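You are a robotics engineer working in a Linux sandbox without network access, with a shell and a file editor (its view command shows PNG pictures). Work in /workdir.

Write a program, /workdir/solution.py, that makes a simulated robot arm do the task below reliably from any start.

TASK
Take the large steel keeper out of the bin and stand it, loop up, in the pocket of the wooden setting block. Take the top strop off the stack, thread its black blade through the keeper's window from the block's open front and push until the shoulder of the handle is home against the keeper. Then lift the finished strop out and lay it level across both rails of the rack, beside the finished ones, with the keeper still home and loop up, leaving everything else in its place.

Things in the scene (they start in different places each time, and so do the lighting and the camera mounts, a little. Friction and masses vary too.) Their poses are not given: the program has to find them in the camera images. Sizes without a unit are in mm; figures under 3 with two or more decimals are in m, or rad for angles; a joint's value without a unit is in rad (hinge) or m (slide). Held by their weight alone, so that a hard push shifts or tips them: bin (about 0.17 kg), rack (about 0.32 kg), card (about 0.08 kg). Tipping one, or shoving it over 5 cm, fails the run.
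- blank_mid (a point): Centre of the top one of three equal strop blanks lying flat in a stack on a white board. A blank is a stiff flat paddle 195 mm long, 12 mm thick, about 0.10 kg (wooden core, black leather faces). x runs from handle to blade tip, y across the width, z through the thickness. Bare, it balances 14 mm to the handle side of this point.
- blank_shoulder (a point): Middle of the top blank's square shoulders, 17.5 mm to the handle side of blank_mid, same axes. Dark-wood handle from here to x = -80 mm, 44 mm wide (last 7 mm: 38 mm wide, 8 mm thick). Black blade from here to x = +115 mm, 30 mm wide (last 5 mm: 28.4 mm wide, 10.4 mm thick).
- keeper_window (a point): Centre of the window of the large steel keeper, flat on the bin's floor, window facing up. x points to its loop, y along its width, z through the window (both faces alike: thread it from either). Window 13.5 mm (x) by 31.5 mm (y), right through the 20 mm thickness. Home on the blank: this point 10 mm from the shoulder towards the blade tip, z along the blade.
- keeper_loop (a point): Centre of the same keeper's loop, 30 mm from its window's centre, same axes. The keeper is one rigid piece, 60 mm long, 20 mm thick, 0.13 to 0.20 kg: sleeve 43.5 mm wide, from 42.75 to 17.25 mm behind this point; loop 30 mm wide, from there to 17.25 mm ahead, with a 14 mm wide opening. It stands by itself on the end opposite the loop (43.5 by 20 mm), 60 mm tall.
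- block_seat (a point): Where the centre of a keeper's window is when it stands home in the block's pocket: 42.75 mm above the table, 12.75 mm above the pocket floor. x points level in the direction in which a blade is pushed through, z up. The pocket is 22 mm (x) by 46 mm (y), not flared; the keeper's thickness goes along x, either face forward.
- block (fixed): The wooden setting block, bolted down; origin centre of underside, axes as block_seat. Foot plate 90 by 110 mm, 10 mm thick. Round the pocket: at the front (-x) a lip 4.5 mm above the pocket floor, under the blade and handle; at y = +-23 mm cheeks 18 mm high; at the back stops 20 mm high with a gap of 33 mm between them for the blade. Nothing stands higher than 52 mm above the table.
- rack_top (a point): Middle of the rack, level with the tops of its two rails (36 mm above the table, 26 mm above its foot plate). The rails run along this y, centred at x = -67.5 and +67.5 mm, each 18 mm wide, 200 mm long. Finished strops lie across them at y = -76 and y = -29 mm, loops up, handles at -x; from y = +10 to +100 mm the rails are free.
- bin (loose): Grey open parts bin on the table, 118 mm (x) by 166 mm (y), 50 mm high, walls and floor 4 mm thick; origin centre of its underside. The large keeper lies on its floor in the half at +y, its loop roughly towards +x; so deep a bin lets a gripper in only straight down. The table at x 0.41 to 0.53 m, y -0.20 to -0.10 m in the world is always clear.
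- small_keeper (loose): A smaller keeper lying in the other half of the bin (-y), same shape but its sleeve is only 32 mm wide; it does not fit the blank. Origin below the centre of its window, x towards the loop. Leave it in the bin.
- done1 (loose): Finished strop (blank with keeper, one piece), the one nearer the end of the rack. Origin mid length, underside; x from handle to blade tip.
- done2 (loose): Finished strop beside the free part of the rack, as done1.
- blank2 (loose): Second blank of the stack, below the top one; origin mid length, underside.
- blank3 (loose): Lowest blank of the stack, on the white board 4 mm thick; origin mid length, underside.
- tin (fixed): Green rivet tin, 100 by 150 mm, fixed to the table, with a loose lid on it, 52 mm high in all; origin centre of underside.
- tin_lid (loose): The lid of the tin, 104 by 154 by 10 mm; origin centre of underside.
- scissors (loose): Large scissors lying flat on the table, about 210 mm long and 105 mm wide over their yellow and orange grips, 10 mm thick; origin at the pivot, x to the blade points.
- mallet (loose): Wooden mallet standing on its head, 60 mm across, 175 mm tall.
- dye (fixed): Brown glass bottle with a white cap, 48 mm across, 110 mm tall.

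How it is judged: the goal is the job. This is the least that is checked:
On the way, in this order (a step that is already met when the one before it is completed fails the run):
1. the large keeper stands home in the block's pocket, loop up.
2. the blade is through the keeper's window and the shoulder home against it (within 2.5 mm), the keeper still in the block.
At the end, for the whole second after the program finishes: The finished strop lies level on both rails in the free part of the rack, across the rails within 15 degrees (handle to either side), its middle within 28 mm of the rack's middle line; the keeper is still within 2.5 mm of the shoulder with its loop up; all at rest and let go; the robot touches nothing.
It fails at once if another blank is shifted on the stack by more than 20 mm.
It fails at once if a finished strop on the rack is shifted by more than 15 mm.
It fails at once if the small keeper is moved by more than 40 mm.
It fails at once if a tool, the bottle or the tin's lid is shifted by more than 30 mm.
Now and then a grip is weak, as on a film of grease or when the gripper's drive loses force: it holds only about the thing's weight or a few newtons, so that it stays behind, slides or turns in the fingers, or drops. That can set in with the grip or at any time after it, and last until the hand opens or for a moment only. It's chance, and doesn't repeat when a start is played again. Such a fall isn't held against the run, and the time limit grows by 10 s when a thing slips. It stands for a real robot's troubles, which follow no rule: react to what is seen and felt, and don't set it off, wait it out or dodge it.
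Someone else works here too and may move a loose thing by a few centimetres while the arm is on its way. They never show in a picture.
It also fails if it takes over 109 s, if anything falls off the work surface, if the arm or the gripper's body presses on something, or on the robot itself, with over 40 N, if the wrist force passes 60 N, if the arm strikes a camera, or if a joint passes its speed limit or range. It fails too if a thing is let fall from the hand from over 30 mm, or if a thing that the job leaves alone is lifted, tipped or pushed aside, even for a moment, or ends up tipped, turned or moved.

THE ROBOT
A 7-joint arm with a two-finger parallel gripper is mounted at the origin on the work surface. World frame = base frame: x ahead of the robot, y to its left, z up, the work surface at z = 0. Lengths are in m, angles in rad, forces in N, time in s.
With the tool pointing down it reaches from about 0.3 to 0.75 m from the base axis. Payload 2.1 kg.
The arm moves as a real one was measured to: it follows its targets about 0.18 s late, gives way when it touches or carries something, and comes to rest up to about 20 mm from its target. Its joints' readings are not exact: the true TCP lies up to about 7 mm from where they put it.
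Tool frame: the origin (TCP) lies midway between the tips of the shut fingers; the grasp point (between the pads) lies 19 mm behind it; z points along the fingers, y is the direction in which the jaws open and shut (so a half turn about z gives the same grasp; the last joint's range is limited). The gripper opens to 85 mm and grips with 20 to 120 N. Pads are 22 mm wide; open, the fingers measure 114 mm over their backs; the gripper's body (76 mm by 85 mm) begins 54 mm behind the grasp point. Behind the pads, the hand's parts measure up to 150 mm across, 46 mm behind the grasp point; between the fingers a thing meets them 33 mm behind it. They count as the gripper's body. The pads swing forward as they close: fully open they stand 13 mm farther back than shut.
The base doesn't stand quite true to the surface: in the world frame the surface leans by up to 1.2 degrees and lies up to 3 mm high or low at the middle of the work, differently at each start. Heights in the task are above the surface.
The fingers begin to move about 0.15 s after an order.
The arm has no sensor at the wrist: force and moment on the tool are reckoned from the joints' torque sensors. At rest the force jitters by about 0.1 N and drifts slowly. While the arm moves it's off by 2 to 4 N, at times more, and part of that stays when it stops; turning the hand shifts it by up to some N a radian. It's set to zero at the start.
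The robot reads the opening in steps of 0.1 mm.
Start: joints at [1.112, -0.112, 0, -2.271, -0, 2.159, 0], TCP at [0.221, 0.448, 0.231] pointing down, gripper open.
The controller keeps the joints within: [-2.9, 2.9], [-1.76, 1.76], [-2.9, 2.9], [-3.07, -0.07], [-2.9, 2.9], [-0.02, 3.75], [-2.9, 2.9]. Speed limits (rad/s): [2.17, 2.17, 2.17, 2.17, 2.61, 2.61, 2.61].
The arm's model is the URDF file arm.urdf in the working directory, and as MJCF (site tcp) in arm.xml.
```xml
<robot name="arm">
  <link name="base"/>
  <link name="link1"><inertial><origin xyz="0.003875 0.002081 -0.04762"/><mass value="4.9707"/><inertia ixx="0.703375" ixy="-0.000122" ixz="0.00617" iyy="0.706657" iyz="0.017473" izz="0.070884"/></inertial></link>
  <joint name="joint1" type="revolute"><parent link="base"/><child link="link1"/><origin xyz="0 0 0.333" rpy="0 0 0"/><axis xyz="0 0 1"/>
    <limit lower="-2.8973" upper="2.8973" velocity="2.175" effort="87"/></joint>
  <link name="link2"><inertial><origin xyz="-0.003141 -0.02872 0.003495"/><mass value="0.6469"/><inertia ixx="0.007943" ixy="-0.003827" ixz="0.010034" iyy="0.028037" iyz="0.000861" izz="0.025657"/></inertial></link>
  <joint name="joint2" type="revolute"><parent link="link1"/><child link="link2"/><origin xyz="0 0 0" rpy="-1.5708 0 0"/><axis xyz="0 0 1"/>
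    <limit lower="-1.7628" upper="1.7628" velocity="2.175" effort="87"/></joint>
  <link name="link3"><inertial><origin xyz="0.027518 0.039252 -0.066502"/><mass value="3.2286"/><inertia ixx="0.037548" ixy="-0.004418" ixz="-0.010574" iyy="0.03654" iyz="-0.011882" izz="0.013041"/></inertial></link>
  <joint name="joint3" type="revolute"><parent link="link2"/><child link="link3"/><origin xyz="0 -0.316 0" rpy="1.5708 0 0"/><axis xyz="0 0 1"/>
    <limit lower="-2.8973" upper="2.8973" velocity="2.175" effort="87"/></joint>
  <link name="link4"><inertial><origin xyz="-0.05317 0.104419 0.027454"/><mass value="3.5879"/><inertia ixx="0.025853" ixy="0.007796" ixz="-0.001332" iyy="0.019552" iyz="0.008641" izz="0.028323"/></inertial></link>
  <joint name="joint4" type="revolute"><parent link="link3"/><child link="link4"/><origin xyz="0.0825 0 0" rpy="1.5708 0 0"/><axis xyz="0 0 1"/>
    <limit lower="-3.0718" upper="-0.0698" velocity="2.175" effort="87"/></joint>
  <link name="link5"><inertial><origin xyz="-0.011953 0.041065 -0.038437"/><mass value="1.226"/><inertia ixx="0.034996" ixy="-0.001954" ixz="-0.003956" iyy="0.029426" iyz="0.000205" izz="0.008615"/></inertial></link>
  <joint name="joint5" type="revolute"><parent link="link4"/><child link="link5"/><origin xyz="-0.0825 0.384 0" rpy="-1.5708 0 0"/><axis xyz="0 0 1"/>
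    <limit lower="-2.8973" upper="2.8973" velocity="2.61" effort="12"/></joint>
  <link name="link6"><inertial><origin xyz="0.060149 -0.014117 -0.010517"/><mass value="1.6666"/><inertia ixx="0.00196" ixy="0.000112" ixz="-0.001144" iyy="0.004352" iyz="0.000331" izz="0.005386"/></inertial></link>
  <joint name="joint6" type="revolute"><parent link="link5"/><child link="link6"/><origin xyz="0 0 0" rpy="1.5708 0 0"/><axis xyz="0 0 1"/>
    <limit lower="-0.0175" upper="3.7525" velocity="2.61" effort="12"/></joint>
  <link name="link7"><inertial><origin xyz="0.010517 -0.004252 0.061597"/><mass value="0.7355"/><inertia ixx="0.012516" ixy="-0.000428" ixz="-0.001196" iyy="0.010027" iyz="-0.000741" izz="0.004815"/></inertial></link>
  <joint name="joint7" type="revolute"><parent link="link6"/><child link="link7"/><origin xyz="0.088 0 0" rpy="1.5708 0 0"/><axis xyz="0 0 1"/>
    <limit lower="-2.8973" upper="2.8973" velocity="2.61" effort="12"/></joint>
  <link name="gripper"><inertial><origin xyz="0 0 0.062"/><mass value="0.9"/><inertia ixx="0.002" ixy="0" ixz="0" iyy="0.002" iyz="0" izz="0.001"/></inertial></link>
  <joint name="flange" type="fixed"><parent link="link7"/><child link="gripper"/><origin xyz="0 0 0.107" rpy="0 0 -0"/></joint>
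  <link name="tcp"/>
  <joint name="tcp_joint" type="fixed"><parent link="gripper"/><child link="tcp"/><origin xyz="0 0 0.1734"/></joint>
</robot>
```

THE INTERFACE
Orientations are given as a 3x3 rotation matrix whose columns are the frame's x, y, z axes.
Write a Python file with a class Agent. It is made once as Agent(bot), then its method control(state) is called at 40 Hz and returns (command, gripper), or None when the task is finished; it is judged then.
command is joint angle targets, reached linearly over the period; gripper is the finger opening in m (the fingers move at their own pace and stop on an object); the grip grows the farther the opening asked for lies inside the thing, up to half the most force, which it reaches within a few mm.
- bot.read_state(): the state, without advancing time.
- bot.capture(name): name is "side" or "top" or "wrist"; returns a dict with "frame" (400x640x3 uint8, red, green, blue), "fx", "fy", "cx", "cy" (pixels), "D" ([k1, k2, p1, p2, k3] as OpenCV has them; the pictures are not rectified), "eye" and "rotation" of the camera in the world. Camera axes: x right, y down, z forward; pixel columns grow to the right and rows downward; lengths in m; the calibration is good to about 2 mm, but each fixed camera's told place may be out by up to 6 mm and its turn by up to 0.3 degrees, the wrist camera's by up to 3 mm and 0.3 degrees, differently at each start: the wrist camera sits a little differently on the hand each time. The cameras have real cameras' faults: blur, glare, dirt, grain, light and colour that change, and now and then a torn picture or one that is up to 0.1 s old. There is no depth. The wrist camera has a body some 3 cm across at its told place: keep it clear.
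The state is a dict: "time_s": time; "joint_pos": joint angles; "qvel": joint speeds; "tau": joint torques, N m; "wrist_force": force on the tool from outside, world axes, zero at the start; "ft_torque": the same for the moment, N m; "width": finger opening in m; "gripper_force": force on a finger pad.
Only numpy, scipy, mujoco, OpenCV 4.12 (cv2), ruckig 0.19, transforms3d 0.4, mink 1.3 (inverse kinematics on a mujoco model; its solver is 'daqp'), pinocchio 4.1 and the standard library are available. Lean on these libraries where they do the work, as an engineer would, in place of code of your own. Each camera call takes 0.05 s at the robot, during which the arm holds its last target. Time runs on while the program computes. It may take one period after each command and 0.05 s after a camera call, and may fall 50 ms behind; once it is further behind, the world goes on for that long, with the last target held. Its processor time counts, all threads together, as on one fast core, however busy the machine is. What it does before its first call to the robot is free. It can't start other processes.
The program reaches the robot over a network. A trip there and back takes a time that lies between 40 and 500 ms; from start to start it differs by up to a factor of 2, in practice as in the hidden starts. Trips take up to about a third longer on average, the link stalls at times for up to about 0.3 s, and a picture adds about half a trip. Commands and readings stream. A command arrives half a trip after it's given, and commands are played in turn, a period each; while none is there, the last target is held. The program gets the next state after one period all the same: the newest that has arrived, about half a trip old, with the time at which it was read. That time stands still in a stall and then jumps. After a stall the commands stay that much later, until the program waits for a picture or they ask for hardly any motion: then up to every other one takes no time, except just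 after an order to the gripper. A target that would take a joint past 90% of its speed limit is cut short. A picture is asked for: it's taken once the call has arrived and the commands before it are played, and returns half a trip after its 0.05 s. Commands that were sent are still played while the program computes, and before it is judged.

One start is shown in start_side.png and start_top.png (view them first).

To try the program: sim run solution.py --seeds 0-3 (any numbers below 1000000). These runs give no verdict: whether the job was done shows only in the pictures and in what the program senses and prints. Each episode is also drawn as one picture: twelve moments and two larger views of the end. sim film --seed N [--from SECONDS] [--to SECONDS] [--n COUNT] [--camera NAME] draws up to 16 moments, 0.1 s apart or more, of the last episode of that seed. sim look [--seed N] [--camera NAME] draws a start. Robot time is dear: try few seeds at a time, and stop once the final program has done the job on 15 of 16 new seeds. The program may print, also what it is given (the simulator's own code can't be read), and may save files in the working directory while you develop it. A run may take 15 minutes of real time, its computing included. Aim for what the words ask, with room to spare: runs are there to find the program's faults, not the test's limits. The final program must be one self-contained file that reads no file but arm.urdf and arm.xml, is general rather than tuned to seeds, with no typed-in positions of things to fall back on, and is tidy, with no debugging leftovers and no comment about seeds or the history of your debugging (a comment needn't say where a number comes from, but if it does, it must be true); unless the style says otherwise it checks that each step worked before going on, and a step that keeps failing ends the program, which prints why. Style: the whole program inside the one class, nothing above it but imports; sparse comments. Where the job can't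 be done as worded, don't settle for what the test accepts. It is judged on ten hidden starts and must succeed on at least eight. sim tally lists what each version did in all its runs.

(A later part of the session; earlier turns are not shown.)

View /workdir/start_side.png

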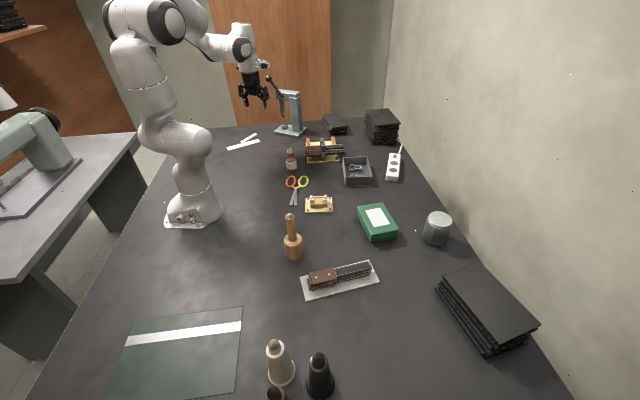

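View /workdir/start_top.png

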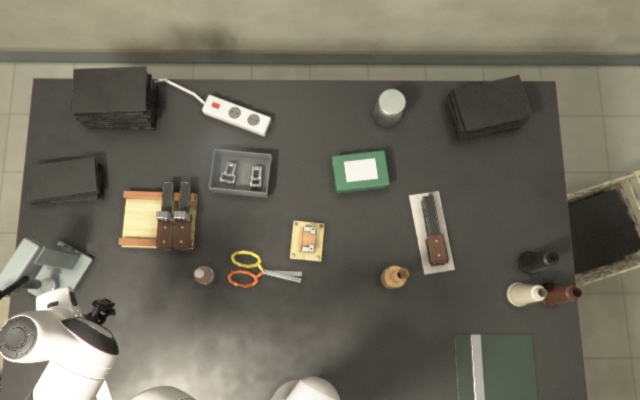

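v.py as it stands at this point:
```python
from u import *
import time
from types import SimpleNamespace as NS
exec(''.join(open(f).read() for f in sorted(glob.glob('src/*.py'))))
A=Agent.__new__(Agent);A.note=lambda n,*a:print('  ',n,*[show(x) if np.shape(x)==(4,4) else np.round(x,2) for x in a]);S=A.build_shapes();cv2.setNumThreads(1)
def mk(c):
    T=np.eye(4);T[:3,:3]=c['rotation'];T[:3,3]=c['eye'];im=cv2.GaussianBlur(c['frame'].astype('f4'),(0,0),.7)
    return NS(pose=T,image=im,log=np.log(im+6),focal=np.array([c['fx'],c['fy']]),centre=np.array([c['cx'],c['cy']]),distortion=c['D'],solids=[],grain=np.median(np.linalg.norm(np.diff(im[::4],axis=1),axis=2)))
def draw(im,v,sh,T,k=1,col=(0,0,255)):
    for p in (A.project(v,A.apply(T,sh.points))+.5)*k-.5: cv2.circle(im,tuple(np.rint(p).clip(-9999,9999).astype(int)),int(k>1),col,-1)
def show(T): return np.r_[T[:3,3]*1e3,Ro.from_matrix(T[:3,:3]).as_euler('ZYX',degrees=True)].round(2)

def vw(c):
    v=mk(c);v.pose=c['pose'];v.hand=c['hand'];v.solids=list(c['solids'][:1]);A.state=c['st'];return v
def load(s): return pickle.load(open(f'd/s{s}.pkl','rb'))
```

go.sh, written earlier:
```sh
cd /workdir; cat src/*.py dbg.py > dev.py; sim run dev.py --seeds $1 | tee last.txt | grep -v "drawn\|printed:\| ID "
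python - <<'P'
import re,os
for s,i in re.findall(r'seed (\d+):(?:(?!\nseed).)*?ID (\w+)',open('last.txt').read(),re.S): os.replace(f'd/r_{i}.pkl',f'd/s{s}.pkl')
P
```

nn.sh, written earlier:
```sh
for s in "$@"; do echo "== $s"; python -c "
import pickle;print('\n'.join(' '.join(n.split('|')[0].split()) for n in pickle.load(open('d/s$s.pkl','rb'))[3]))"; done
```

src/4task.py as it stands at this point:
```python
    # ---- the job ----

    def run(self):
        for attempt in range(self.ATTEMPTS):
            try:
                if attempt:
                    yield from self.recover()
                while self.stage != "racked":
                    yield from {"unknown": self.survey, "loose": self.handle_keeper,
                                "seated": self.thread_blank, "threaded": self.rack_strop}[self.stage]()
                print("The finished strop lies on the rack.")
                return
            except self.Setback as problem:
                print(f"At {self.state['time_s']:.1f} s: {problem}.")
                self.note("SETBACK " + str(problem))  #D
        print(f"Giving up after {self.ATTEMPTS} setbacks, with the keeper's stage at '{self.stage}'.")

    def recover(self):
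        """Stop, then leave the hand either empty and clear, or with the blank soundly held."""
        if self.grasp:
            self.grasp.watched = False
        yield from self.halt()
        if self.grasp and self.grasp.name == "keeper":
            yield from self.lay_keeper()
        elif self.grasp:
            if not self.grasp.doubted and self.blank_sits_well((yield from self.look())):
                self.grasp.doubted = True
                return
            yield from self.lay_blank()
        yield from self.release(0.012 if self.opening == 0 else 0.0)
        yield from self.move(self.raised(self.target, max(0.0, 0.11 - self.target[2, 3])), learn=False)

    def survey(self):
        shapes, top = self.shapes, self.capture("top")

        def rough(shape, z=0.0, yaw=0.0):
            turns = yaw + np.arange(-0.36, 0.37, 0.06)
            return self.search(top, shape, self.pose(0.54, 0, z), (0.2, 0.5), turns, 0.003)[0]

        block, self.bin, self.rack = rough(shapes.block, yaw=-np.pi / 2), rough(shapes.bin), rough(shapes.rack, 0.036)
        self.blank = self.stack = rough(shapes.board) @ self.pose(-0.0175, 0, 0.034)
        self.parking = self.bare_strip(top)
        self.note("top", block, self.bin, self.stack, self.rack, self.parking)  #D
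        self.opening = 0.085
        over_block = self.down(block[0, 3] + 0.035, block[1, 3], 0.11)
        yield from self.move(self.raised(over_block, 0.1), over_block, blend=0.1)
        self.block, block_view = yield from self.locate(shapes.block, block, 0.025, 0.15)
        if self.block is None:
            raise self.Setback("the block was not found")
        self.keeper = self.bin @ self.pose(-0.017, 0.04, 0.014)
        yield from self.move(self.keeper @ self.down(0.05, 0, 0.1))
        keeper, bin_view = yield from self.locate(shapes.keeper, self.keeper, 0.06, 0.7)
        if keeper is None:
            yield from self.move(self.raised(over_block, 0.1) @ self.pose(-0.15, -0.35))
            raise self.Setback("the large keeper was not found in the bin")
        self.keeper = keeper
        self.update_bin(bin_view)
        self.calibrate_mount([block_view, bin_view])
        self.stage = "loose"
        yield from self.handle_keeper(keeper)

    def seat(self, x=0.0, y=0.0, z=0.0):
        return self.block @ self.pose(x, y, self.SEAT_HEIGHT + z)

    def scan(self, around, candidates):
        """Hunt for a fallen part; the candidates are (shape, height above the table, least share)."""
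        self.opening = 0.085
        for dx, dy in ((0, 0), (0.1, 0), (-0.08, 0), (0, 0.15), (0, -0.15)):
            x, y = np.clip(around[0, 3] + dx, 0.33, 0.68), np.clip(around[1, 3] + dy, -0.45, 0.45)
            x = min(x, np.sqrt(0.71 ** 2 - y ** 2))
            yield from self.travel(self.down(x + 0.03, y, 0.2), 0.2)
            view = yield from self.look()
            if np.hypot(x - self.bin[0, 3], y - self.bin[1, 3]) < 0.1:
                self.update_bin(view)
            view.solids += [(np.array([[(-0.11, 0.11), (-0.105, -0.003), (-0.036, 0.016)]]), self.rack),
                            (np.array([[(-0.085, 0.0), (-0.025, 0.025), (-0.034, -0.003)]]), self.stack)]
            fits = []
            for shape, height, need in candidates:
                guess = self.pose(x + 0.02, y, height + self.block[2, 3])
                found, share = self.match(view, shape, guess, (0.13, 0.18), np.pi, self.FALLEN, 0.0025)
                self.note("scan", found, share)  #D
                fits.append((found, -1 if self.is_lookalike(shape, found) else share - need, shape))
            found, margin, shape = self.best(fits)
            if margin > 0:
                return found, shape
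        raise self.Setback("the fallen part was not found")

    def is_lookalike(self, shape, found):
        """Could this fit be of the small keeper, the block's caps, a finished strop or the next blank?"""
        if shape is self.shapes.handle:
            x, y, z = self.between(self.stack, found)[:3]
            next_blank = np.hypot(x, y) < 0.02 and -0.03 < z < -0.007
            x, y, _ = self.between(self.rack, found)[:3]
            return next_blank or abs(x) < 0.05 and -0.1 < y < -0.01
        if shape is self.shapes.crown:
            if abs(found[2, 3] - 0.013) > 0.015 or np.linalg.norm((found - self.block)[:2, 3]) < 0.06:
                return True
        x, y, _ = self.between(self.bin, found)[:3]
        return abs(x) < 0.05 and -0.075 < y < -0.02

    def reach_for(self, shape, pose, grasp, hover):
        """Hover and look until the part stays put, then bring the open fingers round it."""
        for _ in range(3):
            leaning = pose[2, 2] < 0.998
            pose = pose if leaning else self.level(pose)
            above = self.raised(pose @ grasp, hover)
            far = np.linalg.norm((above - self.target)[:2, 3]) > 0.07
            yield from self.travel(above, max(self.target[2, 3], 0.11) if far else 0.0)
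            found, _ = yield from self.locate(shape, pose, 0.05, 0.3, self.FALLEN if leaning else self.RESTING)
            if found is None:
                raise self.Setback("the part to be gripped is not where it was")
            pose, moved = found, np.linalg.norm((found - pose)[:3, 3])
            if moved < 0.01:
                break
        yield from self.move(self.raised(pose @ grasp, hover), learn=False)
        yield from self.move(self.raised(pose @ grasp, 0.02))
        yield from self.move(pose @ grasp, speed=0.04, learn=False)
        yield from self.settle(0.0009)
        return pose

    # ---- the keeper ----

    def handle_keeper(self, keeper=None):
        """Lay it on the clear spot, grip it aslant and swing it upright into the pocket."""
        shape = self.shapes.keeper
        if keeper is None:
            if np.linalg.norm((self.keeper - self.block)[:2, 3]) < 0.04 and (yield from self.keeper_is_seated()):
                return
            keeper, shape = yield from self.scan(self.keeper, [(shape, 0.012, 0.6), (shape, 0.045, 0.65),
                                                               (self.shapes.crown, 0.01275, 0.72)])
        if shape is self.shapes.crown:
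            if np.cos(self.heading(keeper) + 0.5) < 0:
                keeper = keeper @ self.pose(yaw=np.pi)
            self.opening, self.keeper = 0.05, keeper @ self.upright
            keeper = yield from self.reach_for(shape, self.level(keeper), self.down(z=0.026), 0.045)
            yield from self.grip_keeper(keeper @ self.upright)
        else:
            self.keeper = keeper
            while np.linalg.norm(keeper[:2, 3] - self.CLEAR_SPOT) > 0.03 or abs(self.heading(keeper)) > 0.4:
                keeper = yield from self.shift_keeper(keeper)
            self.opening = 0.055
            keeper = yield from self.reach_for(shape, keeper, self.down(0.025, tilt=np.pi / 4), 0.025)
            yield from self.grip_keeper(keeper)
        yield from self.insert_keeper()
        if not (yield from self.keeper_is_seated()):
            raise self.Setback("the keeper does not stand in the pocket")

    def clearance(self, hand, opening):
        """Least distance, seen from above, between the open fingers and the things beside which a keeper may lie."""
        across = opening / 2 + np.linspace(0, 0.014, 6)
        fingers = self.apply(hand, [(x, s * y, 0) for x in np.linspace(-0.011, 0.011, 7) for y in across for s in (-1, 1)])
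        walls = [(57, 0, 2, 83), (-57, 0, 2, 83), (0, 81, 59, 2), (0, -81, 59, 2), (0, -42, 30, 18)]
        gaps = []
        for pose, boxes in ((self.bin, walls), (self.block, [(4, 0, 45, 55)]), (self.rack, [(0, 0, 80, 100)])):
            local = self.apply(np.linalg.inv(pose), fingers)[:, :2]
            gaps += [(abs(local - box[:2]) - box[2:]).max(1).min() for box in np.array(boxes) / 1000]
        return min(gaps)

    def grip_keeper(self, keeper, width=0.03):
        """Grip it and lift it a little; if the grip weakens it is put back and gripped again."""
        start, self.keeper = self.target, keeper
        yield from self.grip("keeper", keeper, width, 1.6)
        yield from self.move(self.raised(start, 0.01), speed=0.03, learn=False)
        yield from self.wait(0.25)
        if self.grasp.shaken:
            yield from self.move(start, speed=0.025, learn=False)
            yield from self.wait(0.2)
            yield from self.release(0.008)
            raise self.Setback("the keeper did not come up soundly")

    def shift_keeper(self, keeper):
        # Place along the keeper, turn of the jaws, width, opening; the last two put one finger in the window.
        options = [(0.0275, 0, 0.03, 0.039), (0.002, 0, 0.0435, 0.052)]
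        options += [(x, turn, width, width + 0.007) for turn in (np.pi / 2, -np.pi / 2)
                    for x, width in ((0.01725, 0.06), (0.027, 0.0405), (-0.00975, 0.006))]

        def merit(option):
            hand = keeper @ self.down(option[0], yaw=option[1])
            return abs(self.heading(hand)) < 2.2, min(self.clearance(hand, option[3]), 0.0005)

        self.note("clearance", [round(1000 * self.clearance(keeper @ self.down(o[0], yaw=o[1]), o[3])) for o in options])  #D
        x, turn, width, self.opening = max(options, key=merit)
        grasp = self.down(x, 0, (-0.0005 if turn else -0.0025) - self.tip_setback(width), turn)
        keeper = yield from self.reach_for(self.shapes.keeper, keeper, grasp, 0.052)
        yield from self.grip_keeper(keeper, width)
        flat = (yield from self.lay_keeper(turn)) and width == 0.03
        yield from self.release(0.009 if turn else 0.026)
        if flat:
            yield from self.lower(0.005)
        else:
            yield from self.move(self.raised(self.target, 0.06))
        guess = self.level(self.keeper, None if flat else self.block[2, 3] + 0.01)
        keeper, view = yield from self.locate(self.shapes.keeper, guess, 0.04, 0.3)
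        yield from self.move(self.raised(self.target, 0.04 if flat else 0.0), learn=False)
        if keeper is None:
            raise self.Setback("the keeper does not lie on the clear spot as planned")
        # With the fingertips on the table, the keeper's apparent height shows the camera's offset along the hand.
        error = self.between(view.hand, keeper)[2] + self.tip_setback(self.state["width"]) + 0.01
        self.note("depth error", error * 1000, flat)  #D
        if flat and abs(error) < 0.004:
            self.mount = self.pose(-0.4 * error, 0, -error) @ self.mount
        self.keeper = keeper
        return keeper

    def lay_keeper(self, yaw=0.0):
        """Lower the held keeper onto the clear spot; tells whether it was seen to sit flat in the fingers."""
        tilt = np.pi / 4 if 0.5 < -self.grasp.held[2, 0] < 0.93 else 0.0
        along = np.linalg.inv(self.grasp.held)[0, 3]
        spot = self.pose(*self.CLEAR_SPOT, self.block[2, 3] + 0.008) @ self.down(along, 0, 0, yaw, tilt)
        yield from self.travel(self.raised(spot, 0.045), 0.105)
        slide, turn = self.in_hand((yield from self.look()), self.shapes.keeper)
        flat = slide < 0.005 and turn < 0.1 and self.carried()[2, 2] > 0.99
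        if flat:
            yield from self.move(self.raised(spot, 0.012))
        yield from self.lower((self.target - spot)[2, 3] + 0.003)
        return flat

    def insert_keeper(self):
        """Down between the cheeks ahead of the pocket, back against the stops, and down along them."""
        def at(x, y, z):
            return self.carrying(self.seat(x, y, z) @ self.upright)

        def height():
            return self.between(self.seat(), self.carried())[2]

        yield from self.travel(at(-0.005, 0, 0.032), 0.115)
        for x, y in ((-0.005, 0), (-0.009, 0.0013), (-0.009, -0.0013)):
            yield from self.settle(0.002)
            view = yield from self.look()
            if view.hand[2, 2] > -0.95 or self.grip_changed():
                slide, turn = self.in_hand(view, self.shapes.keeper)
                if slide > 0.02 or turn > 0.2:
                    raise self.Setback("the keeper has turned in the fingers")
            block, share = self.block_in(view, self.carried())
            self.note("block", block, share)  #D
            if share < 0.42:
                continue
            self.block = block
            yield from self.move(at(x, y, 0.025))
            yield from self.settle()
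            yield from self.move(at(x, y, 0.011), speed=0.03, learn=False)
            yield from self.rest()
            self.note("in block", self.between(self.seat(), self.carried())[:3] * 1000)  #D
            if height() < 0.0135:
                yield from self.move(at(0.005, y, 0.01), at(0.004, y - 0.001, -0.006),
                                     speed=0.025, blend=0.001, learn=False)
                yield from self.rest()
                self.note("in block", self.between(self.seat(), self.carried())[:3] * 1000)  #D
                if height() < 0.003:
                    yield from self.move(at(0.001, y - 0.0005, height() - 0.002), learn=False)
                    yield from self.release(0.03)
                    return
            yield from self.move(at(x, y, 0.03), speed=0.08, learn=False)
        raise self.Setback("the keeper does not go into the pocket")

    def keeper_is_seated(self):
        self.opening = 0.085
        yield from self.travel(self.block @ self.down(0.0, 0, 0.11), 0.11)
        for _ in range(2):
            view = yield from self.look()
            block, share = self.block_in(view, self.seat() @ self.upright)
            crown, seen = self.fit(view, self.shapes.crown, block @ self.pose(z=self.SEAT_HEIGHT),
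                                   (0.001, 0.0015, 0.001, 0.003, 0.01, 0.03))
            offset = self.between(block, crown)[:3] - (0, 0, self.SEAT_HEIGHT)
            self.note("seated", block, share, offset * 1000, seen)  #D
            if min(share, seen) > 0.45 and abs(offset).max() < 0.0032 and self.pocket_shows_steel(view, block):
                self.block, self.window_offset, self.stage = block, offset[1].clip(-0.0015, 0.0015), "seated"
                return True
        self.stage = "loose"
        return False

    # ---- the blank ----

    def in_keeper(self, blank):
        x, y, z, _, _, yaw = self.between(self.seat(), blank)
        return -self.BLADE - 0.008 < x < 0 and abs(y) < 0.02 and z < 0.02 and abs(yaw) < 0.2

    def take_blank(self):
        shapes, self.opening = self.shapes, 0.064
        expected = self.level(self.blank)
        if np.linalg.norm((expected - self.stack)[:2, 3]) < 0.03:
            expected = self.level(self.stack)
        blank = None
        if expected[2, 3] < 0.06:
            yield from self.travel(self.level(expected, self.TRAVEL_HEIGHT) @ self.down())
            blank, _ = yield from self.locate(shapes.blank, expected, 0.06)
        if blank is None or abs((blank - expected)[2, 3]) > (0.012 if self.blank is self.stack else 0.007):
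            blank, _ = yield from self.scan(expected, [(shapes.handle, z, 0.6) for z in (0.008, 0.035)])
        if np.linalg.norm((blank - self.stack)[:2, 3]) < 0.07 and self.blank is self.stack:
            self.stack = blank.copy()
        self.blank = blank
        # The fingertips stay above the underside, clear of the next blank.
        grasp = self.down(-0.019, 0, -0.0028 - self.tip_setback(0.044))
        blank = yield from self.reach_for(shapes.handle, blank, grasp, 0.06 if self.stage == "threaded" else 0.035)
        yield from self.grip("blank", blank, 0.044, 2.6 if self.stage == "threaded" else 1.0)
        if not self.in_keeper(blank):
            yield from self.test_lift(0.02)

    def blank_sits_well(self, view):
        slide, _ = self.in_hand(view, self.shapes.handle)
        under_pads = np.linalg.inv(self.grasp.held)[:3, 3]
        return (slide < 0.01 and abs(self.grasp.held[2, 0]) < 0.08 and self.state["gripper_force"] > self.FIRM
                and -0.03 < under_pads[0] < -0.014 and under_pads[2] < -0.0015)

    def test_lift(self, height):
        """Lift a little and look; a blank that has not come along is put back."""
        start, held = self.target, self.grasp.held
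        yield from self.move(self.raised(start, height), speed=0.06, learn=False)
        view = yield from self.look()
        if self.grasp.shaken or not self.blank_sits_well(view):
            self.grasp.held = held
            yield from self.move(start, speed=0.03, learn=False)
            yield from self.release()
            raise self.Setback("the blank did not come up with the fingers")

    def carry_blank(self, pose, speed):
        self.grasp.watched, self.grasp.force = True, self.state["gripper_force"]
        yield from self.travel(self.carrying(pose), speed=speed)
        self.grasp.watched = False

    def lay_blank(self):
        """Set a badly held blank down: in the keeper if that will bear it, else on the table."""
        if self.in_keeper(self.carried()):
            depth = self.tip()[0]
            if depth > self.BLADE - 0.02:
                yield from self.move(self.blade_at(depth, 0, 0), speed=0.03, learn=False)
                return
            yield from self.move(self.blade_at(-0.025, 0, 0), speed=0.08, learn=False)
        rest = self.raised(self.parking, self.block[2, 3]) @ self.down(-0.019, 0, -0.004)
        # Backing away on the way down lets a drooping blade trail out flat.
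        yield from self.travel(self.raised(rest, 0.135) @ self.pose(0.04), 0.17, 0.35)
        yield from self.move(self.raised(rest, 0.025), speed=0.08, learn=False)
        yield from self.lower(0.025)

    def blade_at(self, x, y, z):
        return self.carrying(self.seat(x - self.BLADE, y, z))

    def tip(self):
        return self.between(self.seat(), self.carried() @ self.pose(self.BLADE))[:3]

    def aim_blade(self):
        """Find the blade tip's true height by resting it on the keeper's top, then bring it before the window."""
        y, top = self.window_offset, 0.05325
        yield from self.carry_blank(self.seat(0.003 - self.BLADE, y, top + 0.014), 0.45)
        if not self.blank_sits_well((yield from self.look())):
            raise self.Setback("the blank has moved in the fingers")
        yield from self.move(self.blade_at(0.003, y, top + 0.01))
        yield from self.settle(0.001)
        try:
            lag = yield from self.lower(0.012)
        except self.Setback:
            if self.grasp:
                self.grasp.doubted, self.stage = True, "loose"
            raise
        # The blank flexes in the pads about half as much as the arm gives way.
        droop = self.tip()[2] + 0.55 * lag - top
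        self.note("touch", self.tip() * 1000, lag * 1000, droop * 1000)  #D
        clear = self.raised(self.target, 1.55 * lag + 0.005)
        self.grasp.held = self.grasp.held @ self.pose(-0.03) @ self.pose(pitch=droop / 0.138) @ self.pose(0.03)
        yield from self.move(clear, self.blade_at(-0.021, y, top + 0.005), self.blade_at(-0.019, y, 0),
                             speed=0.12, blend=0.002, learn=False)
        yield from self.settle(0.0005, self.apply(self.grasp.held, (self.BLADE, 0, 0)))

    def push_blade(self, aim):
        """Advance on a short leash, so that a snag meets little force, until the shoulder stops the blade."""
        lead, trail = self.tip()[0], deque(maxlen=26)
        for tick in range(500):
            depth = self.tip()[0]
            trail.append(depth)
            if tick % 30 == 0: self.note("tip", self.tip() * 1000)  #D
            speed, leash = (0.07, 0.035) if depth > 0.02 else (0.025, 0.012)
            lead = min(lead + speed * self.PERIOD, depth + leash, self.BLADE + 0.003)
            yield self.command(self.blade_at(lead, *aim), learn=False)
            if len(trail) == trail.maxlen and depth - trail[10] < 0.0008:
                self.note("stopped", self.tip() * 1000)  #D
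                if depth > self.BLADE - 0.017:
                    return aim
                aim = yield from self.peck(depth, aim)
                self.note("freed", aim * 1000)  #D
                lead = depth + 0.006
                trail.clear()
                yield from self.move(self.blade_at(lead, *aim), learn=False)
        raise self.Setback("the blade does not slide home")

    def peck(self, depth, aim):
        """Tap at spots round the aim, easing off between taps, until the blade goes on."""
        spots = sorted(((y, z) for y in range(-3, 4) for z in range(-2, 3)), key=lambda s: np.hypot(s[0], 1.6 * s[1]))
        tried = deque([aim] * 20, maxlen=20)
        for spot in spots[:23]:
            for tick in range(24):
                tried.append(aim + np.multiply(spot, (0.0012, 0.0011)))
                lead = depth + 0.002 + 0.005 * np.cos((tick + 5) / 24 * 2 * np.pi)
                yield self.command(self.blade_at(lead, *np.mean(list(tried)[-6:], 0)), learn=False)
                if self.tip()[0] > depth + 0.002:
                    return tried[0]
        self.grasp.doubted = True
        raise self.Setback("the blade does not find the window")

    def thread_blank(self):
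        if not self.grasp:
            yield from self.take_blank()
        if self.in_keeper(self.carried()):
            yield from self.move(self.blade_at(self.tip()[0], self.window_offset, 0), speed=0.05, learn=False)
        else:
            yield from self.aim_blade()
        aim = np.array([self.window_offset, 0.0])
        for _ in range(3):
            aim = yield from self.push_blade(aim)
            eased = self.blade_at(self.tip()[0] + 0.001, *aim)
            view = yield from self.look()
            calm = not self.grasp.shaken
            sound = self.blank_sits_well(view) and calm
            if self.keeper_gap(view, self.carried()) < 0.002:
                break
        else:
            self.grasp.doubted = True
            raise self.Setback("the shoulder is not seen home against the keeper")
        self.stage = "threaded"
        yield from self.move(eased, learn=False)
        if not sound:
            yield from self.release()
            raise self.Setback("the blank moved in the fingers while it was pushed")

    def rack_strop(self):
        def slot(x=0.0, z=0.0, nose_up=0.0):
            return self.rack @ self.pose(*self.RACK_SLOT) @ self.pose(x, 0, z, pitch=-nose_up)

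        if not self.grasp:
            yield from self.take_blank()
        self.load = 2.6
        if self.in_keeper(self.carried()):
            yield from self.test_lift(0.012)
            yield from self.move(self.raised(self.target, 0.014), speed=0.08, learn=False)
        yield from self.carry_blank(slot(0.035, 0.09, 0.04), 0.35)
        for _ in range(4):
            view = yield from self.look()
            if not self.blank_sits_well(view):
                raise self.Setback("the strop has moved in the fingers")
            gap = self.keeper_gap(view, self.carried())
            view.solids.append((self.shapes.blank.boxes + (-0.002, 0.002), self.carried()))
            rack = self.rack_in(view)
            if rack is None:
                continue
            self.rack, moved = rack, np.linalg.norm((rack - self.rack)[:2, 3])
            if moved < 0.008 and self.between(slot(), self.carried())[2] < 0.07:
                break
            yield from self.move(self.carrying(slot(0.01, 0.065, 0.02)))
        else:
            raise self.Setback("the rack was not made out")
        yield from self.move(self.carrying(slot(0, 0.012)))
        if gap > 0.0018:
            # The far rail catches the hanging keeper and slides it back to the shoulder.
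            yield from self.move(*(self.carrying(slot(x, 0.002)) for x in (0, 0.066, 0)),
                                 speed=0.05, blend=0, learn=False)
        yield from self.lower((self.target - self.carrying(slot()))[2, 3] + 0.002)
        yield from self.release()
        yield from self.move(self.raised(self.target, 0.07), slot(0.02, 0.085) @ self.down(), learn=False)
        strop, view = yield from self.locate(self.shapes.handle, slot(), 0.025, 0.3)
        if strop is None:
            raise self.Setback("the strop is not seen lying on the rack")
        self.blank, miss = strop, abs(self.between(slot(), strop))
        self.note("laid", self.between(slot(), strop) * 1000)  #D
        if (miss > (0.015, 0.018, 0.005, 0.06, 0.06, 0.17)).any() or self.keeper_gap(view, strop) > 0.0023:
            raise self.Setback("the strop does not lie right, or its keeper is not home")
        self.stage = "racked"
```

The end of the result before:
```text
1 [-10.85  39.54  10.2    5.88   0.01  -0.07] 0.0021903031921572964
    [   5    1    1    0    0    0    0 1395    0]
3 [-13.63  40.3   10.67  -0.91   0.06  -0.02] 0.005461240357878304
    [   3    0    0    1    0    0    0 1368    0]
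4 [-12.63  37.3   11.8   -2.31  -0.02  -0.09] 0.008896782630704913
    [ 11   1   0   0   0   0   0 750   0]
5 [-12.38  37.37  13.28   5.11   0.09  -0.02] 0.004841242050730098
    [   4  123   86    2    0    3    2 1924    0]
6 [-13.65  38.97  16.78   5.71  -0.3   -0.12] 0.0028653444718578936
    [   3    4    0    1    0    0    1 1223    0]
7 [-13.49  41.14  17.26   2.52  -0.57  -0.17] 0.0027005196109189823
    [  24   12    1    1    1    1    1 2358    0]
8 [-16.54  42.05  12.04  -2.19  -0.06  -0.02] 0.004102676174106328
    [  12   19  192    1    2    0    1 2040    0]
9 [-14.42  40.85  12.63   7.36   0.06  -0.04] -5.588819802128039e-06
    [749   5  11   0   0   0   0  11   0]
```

```bash
cd /workdir; sed -i 's/option\[3\]), 0.0005)/option[3]), -0.0015)/' src/4task.py; cat > fin.py <<'E'
from v import *
import sys
o=[]
for s in sys.argv[1:]:
    L,V,Fi,N=load(s);T=[c for c in V if c['name']=='top'];W=[c for c in V if c['name']=='wrist']
    a,b=[ortho(c,.28,.76,-.56,.56,.02,.002)[:240,:560,::-1] for c in (T[0],T[-1])]
    w=cv2.resize(bright(W[-1]['frame']),(384,240),interpolation=cv2.INTER_AREA);r=np.hstack([a,b,w]).copy();cv2.putText(r,s,(5,25),0,.9,(0,255,255),2);o.append(r)
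cv2.imwrite('m.png',np.vstack(o))
E
sh go.sh 9,10,11,12; sh nn.sh 9 10 11 12 | grep -v " tip \|warmth\| top "; python fin.py 9 10 11 12
```

View /workdir/m.png

```text
seed 9: ran (67.28 s, 1.9 s of it while the program computed)
  peaks (forces smoothed over 0.04 s; joint_speed as a share of its limit): {'wrist_N': 15.09, 'joint_speed': 0.8}
    The finished strop lies on the rack.
seed 10: ran (76.75 s, 2.29 s of it while the program computed)
  peaks (forces smoothed over 0.04 s; joint_speed as a share of its limit): {'wrist_N': 15.97, 'joint_speed': 0.75}
    The finished strop lies on the rack.
seed 11: ran (88.47 s, 2.38 s of it while the program computed)
  peaks (forces smoothed over 0.04 s; joint_speed as a share of its limit): {'wrist_N': 15.49, 'joint_speed': 0.75}
    At 42.8 s: the blank did not come up with the fingers.
    At 51.3 s: the grip on the blank gave way.
    At 51.5 s: the blank slipped out of the fingers.
    The finished strop lies on the rack.
seed 12: ran (101.59 s, 2.73 s of it while the program computed)
  peaks (forces smoothed over 0.04 s; joint_speed as a share of its limit): {'wrist_N': 15.46, 'joint_speed': 0.76}
    At 76.0 s: the strop has moved in the fingers.
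    The finished strop lies on the rack.
4 run
== 9
3.3 locate [489.22 -22.1 -0.31 -84.61 -0.75 -0.76] 0.9
5.0 locate [646.11 204.07 12.77 2.7 0.05 -0.04] 0.96
5.0 bin [657.16 162.19 0.14 -4.66 0.01 -0.34] 0.74
5.0 mount [-0.84 1.52 0.73 -0. -0. 0. ] 0.62
5.0 clearance [0, -2, 4, 4, 9, 4, 4, 9]
6.4 locate [644.94 203.7 11.95 2.77 0.08 -0. ] 0.93
12.3 in hand [-27.37 -0.28 -1.91 -0.04 -0.39 179.99] 0.71 [ 0.34 0.28 -0.41 -0.26 5.9 0.62]
16.2 locate [ 461.51 -149.85 11.32 0.17 0.12 0.04] 0.71
16.8 depth error 1.5 True
18.6 locate [ 461.31 -152.34 13.69 -0.33 -0.18 -0.13] 0.91
25.8 in hand [-17.2 0.11 18.12 -0.01 44.07 179.98] 0.67 [-0.29 -0.11 0.18 -0.13 16.53 0.14]
25.8 block [489.88 -22.75 0.46 -84.46 -0.18 -0.39] 0.61
28.5 in block [-4.98 -0.01 10.41]
30.1 in block [-1.82 1.14 2.34]
33.0 seated [488.67 -22.62 0.21 -84.75 -0.72 -0.45] 0.86 [0.53 0.3 0.81] 0.88
35.4 locate [466.5 390.5 34.94 -9.53 -0.18 -0.03] 0.91
36.9 locate [465.67 391.36 34.62 -9.49 0.54 -0.13] 0.95
40.2 in hand [ 18.25 0.11 -4.53 -0.04 -0.54 179.99] 0.95 [-0.07 -0.11 0.03 -0.16 8.26 0.63]
42.8 in hand [ 18.34 0.15 -4.48 -0.03 -0.48 180. ] 0.87 [ 0.08 -0.03 -0.03 -0.03 7.34 -0.12]
44.3 touch [ 2.91 1.31 51.58] 4.32 0.7
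47.3 stopped [-5.67 1.3 -0.33]
49.1 freed [1.5 0. ]
50.2 stopped [-5.58 1.27 -0. ]
50.9 freed [1.5 0. ]
54.2 stopped [105.04 2.12 0.54]
54.7 in hand [ 18.23 0.21 -4.81 -0.03 -0.33 180. ] 0.9 [-0.1 -0.06 0.46 -0.01 -0.41 0.04]
54.7 gap [10.82 -0.21 -0.48 -0.13 0. 0.13] 0.67
56.1 in hand [ 18.22 0.22 -4.74 -0.04 -0.71 -180. ] 0.87 [-0.01 -0.01 0.26 0.01 6.19 0.11]
60.0 in hand [ 18.17 -0. -4.51 -0.06 -1.14 179.99] 0.93 [-0.05 0.22 -0.05 -0.18 13.65 0.4 ]
60.0 gap [ 9.9 -0.55 -0.57 -0.14 -0. 0.07] 0.74
60.0 handles [ 516.73 -420.89 48.99 6.21 0.05 -0.54] 0.74 [ 522.66 -466.59 49.71 5.94 0.26 -1.31] 0.88
60.0 rack [ 531.59 -389.79 42.3 6.08 0. 0. ] [ 534.04 -390.15 42.16 6.4 -0.01 -0.01] 0.48 [ 519. -375. 36. 6.88 0. 0. ]
61.3 in hand [ 18.16 -0.02 -4.48 -0.08 -1.14 179.99] 0.96 [-0.01 0.02 -0.06 -0.19 13.78 0.37]
61.3 gap [10.04 -0.51 -0.62 -0.02 -0.01 0.03] 0.73
61.3 handles [ 522.33 -465.89 50.12 5.95 0.23 -0.81] 0.85 [ 515.7 -419.78 50.86 6.14 0.49 -0.88] 0.65
61.3 rack [ 530.9 -388.88 43.62 6.05 0. 0. ] [ 530.9 -388.88 43.62 6.05 0. 0. ] 0.0 [ 531.59 -389.79 42.3 6.08 0. 0. ]
65.2 locate [ 507.65 -340.39 46.75 5.5 -0.08 0.01] 0.85
65.2 laid [-0.51 -1.33 -2.87 0.21 -1.33 -9.61]
65.2 gap [10.95 -0.47 -0.44 0.08 0.07 -0.85] 0.75
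== 10
3.4 locate [494.55 -30.01 0.08 -95.43 -0.28 -0.42] 0.93
5.3 locate [645.26 198.95 15.88 -5.11 -0.14 -0.14] 0.96
5.3 bin [655.1 160. 2.69 -4.89 0.4 -0.78] 0.72
5.3 mount [-2.69 -1.5 -1.44 0. 0. 0. ] 0.62
5.3 clearance [8, 1, 3, 3, 12, 3, 3, 12]
6.7 locate [642.55 201.96 16.73 -5.04 -0.07 -0.23] 0.88
12.8 in hand [ -28.04 -0.12 -3.01 0. -0.36 -179.99] 0.77 [-0.31 0.12 0.63 0.15 4.95 -0.08]
17.1 locate [ 460.9 -150.14 12.05 -0.27 -0.01 -0. ] 0.89
17.6 depth error 1.0 True
19.5 locate [ 460.26 -152.48 12.9 -0.54 -0.03 0.09] 0.92
26.8 in hand [-19.52 0.41 14.82 0. 43.15 180. ] 0.67 [ 0.44 -0.41 4.07 -0.05 33.33 -0.05]
26.8 block [492.68 -26.03 3.29 -95.46 -0.36 -0.64] 0.69
29.6 in block [-4.95 0.37 12.59]
31.2 in block [0.02 1.12 8.24]
32.7 in hand [-23.94 0.01 20.97 -0.02 39.79 179.98] 0.61 [-7.43 0.4 -1.46 -0.08 58.66 0.26]
32.7 block [492.73 -26.09 3.3 -95.46 -0.35 -0.62] 0.75
34.8 in block [-8.99 1.41 11.02]
36.7 in block [1.48 1.69 0.96]
39.5 seated [491.57 -27.44 2.58 -95.45 -0.05 -0.62] 0.76 [ 1.06 0.23 -0.99] 0.86
42.4 locate [ 489.61 -407.14 36.63 -1.09 0.23 -0.11] 0.94
43.8 locate [ 489.67 -405.92 37.03 -1.13 0.32 -0.11] 0.92
47.1 in hand [ 19.15 0.19 -3.86 -0.03 -0.9 179.99] 0.91 [ 0.49 -0.19 -0.35 -0.19 13.63 0.48]
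50.7 in hand [ 19.9 0.4 -3.5 -0.06 0.91 179.98] 0.92 [ 0.74 -0.2 -0.6 -0.35 -18.01 0.48]
52.5 touch [ 2.92 1.44 51.92] 4.62 1.21
55.1 stopped [-12.92 1.15 -0.65]
55.8 freed [0.23 0. ]
57.0 stopped [-4.89 0.83 0.01]
60.1 freed [0.23 1.1 ]
63.6 stopped [105.6 1.04 0.33]
64.1 in hand [ 19.77 0.37 -3.18 -0.06 0.48 179.98] 0.91 [ -0.12 0.02 -0.48 -0.31 -19.25 0.14]
64.1 gap [10.38 0.01 -0.46 -0.4 0. 0.12] 0.7
65.5 in hand [ 19.83 0.37 -3.28 -0.08 0.53 179.98] 0.9 [ 0.06 0.01 -0.24 -0.33 -20.07 0.33]
68.9 in hand [ 19.14 0.25 -3.22 -0.11 -1.5 -179.99] 0.99 [-0.69 0.11 -0.23 0.14 15.33 0.51]
68.9 gap [11.29 0.25 -0.48 0.63 -0. -0.12] 0.69
68.9 handles [511.37 322.93 52.79 4.2 -0.21 -0.25] 0.89 [507.31 368.05 52.16 4.63 -0.4 -0.25] 0.9
68.9 rack [522.86 399.16 46.34 4.42 0. 0. ] [525.27 398.8 46.23 5.31 -0. -0.01] 0.7 [501. 402. 36. 3.44 0. 0. ]
70.0 in hand [ 19.12 0.21 -3.29 -0.15 -1.48 -179.99] 0.99 [-0.02 0.04 -0.1 0.12 14.94 0.7 ]
70.0 gap [11.32 0.21 -0.49 0.59 -0. -0.09] 0.68
70.0 handles [507.09 368.06 51.85 4.53 -0.15 -0.05] 0.88 [511.13 323.08 52.82 4.16 -0.19 -0.19] 0.89
70.0 rack [522.68 399.24 46.25 4.34 0. 0. ] [525.44 397.33 45.64 5.81 -0.02 -0.03] 0.49 [525.27 398.8 46.23 5.31 0. 0. ]
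74.7 locate [503.21 448.99 50.31 4.11 -0.13 0.06] 0.92
74.7 laid [ 1.85 -0.92 -1.94 1.08 -2.24 -4.16]
74.7 gap [ 9.94 -0.22 -0.46 0.33 -0.06 0.05] 0.89
== 11
3.4 locate [462.13 -10.05 -3.55 -97.57 -0.74 0.67] 0.95
5.3 locate [639.87 206.19 13.62 9.86 -0.21 -0.03] 0.94
5.3 bin [661.64 169.16 -0.05 2.83 -0.74 -0.31] 0.77
5.3 mount [-2.99 1.06 -0.59 -0. -0. 0. ] 0.51
5.3 clearance [3, 0, 4, 9, 4, 4, 9, 4]
6.7 locate [636.49 205.64 13.4 9.97 -0.5 -0.05] 0.95
12.8 in hand [ -27.38 -0.3 -1.29 0.01 0.19 -180. ] 0.9 [ 0.3 0.3 -0.81 0.08 -4.67 -0.15]
17.3 locate [ 461.89 -149.83 8.08 -0.25 -0.21 0.04] 0.9
17.9 depth error 2.33 True
19.8 locate [ 461.51 -152.27 10.5 -0.64 -0.27 -0.23] 0.95
27.1 in hand [ -17.31 -0.22 18.46 0.02 45.86 -180. ] 0.76 [ -0.33 0.22 -0.28 -0.13 -14.11 -0.2 ]
27.1 block [460.64 -9.1 -1.06 -97.4 -0.96 1.07] 0.83
29.7 in block [-4.98 -0.18 11.08]
31.4 in block [1.37 0.65 0.65]
34.3 seated [459.58 -10.97 -1.1 -97.56 -0.94 1.32] 0.82 [ 0.58 -1.12 0.84] 0.85
36.7 locate [512.12 391.95 33.58 -1.42 0.19 0.11] 0.92
38.1 locate [511.08 392.37 33.32 -1.38 0.36 0.13] 0.94
42.8 SETBACK the blank did not come up with the fingers
45.8 locate [513.02 392.78 33.51 -1.34 0.04 0.14] 0.88
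47.3 locate [512.19 393.51 33.08 -1.27 0.09 0. ] 0.95
50.7 in hand [ 18.22 0.22 -4.53 -0.02 0.17 179.99] 0.84 [-0.33 -0.22 0.8 -0.12 -4.73 0.35]
51.3 SETBACK the grip on the blank gave way
51.5 SETBACK the blank slipped out of the fingers
54.1 locate [507.7 401.5 32.31 -5.77 0.07 0.13] 0.89
55.5 locate [506.69 402.11 33.43 -5.98 -0.04 -0.08] 0.91
58.9 in hand [ 18.28 0.23 -3.7 -0.02 -0.4 -180. ] 0.85 [-0.26 -0.23 -0.28 0.03 5.96 0.36]
61.7 in hand [ 18.85 0.05 -3.24 -0.05 -0.34 -179.99] 0.93 [ 0.57 0.18 -0.65 0.11 4.92 0.44]
63.5 touch [ 2.96 -1.26 49.85] 2.69 -1.92
67.1 stopped [-5.56 -0.74 0.6 ]
67.8 freed [-1.12 0. ]
68.9 stopped [-5.25 -0.98 1.25]
70.8 freed [0.08 0. ]
74.4 stopped [105.02 -0.19 0.74]
75.0 in hand [ 18.91 -0.01 -3.28 -0.05 -0.01 -179.99] 0.87 [ 0.06 0.06 -0.84 0.26 13.1 0.01]
75.0 gap [ 9.97 -0.42 -0.55 -0.74 -0.01 0.16] 0.76
76.4 in hand [ 18.86 0.03 -3.37 -0.05 -0.27 -179.99] 0.96 [-0.06 -0.04 -0.5 0.24 17.66 0.03]
80.4 in hand [ 18.62 -0.19 -3.12 -0.04 -0.19 -180. ] 0.97 [-0.24 0.22 -0.59 0.06 16.23 -0.1 ]
80.4 gap [10.02 -0.65 -0.63 0.15 -0.01 0.04] 0.69
80.4 handles [ 480.31 -420.09 45.54 -3.85 -0.07 -0.23] 0.91 [ 474.5 -466.79 48.75 -4.67 -0.12 -1.16] 0.86
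80.4 rack [ 498.92 -392.48 40.34 -4.26 0. 0. ] [ 496.63 -394.16 39.92 -5.83 -0.01 -0.02] 0.5 [ 501. -378. 36. -3.44 0. 0. ]
81.7 in hand [ 18.58 -0.21 -3.23 -0.05 -0.2 -180. ] 0.96 [-0.04 0.01 -0.3 0.06 16.38 0.11]
81.7 gap [ 9.97 -0.69 -0.59 -0.29 -0. 0.11] 0.7
81.7 handles [ 474.1 -466.48 48.21 -4.78 0.2 -1.04] 0.94 [ 480.05 -418.92 46.44 -3.61 0.18 -1.26] 0.92
81.7 rack [ 498.58 -391.77 40.26 -4.19 0. 0. ] [ 498.58 -391.77 40.26 -4.19 0. 0. ] 0.0 [ 498.92 -392.48 40.34 -4.26 0. 0. ]
86.3 locate [ 485.61 -340.93 45. -4.48 -0.09 0.12] 0.84
86.3 laid [ 0.85 -2.24 -1.26 2.17 -1.61 -4.99]
86.3 gap [ 9.56 -0.09 -0.58 0.23 -0.06 0.07] 0.88
== 12
3.3 locate [464.42 12.82 1.12 -95.04 -1.08 1.35] 0.93
5.0 locate [630.15 197.99 19.54 0.94 -0.05 -0.06] 0.93
5.0 bin [644.52 158.96 6.12 -6.6 -0.85 -0.94] 0.55
5.0 mount [ 0.63 0.03 1.66 0. -0. -0. ] 0.37
5.0 clearance [4, 1, 5, 8, 5, 5, 8, 5]
6.4 locate [630.44 198.8 17.64 1.2 -0.06 -0.16] 0.8
12.3 in hand [ -28.36 -0.3 -1.49 0.02 -0.41 -179.99] 0.68 [-0.51 0.3 -0.77 0.09 5.78 -0.32]
16.1 locate [ 461.32 -149.8 12.5 0.02 0.21 -0.04] 0.65
16.7 depth error 2.23 True
18.5 locate [ 461.41 -152.49 15.08 -0.82 -0.24 -0.19] 0.88
25.8 in hand [-17.13 -0.03 18.15 0.01 45.76 179.98] 0.74 [ -0.16 0.03 -0.04 -0.54 -12.22 -0.15]
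25.8 block [465.4 15.82 2.3 -95.11 -0.88 0.83] 0.67
28.1 in block [-4.91 -0.07 11.16]
29.8 in block [0.65 0.8 1.84]
32.8 seated [464.01 13.14 1.6 -94.97 -0.85 1.25] 0.79 [ 0.25 -0.22 0.88] 0.82
35.8 locate [ 477.37 -402.1 39.32 1.77 0.01 -0.11] 0.81
37.3 locate [ 477.14 -399.71 43.5 3.18 0.05 0.17] 0.93
40.8 in hand [ 19.6 0.08 -3.95 0.01 -0.2 -180. ] 0.83 [ 0.55 -0.08 -0.23 0.03 1.92 -0.16]
44.5 in hand [ 20.24 -0.1 -3.34 0.01 0.23 180. ] 0.95 [ 0.64 0.18 -0.78 -0.02 -5.6 -0.01]
46.2 touch [ 2.78 0.49 50.35] 3.18 -1.15
49.9 stopped [-13.6 -0.17 0.71]
50.7 freed [-0.22 0. ]
51.7 stopped [-13.51 -0.55 0.51]
53.1 freed [-1.42 0. ]
54.1 stopped [-10.37 -0.41 0.89]
54.8 freed [-1.42 0. ]
55.8 stopped [-10.51 -1.8 0.95]
61.4 freed [-0.22 1.1 ]
62.4 stopped [-10.35 -1.72 1.68]
63.1 freed [-0.22 1.1 ]
64.2 stopped [-5.33 -0.25 1.72]
65.7 freed [-1.42 1.1 ]
69.5 stopped [104.91 -0.74 2.04]
70.1 in hand [ 20.14 -0.09 -3.53 0.01 0.34 179.99] 0.89 [-0.1 -0.01 -0.6 -0.12 0.96 0. ]
70.1 gap [10.69 0.64 -0.45 1.02 0. -0.34] 0.68
71.6 in hand [ 20.17 -0.07 -3.51 0.01 0.17 180. ] 0.96 [ 0.02 -0.02 -0.43 -0.08 3.92 -0.07]
74.8 in hand [ 20.35 -0.67 -2.02 0.01 0.71 -179.99] 0.81 [ 0.17 0.59 -1.8 0.24 -5.48 -0.02]
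74.8 gap [ 9.45 0.16 -0.55 0.01 -0. -0.19] 0.73
74.8 handles [526.56 365.76 42.67 -4.62 -0.42 0.28] 0.83 [517.07 319.37 42.82 -5.41 -0.56 0.89] 0.68
74.8 rack [544.05 393.37 37.56 -5.01 0. 0. ] [548.19 393.93 37.83 -5.15 0.01 0.01] 0.61 [528. 399. 36. -3.44 0. 0. ]
76.0 in hand [ 21.02 -0.77 0.62 0.02 1. 179.99] 0.87 [ 0.65 0.1 -3.9 -0.12 -10.63 -0.15]
76.0 SETBACK the strop has moved in the fingers
77.5 in hand [ 21.06 -0.73 -2.25 0.02 3.22 179.98] 0.82 [ 0.09 -0.04 2.87 -0.16 -38.71 -0.03]
85.7 locate [499.4 200.13 12.9 -90.09 0.06 -0.03] 0.75
87.0 locate [499.25 200.88 13.08 -89.98 0.2 0.15] 0.83
90.8 in hand [ 18.05 -0.01 -6.04 -0.02 0.15 -179.99] 0.97 [-1.03 0.01 2. 0.16 -3.24 0.42]
93.4 in hand [ 18.36 -0.69 -4.54 -0.01 0.85 -179.98] 0.71 [ 0.32 0.68 -0.11 0.32 -15.37 -0.29]
93.4 gap [10.59 -1.33 -0.54 -0.35 0. 0.49] 0.63
93.4 handles [526.38 365.27 42.14 -4.68 -0.26 0.3 ] 0.8 [516.73 318.59 41.87 -5.52 -0.29 0.63] 0.72
93.4 rack [543.85 392.69 36.59 -5.1 0. 0. ] [543.88 394.65 37.44 -4.99 0.02 0.03] 0.67 [548.19 393.93 37.83 -5.15 0. 0. ]
94.8 in hand [ 18.5 -0.21 -4.88 -0.02 1.58 180. ] 0.77 [ 0.14 -0.48 0.27 -0.08 -28.26 0.27]
94.8 gap [10.41 -0.96 -0.53 -0.62 0. 0.47] 0.65
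94.8 handles [526.34 366.07 43.21 -4.67 -0.65 0.31] 0.81 [516.86 319.71 43.34 -5.48 -0.62 0.76] 0.69
94.8 rack [543.91 393.66 38.05 -5.07 0. 0. ] [543.91 393.66 38.05 -5.07 0. 0. ] 0.0 [543.88 394.65 37.44 -4.99 0. 0. ]
99.4 locate [532.97 446.22 42.57 -5.15 -0.2 0.13] 0.8
99.4 laid [ 1.96 -0.62 -1.48 2.29 -3.52 -1.45]
99.4 gap [ 9.73 -0.6 -0.43 -0.15 -0.06 -0.47] 0.85
```

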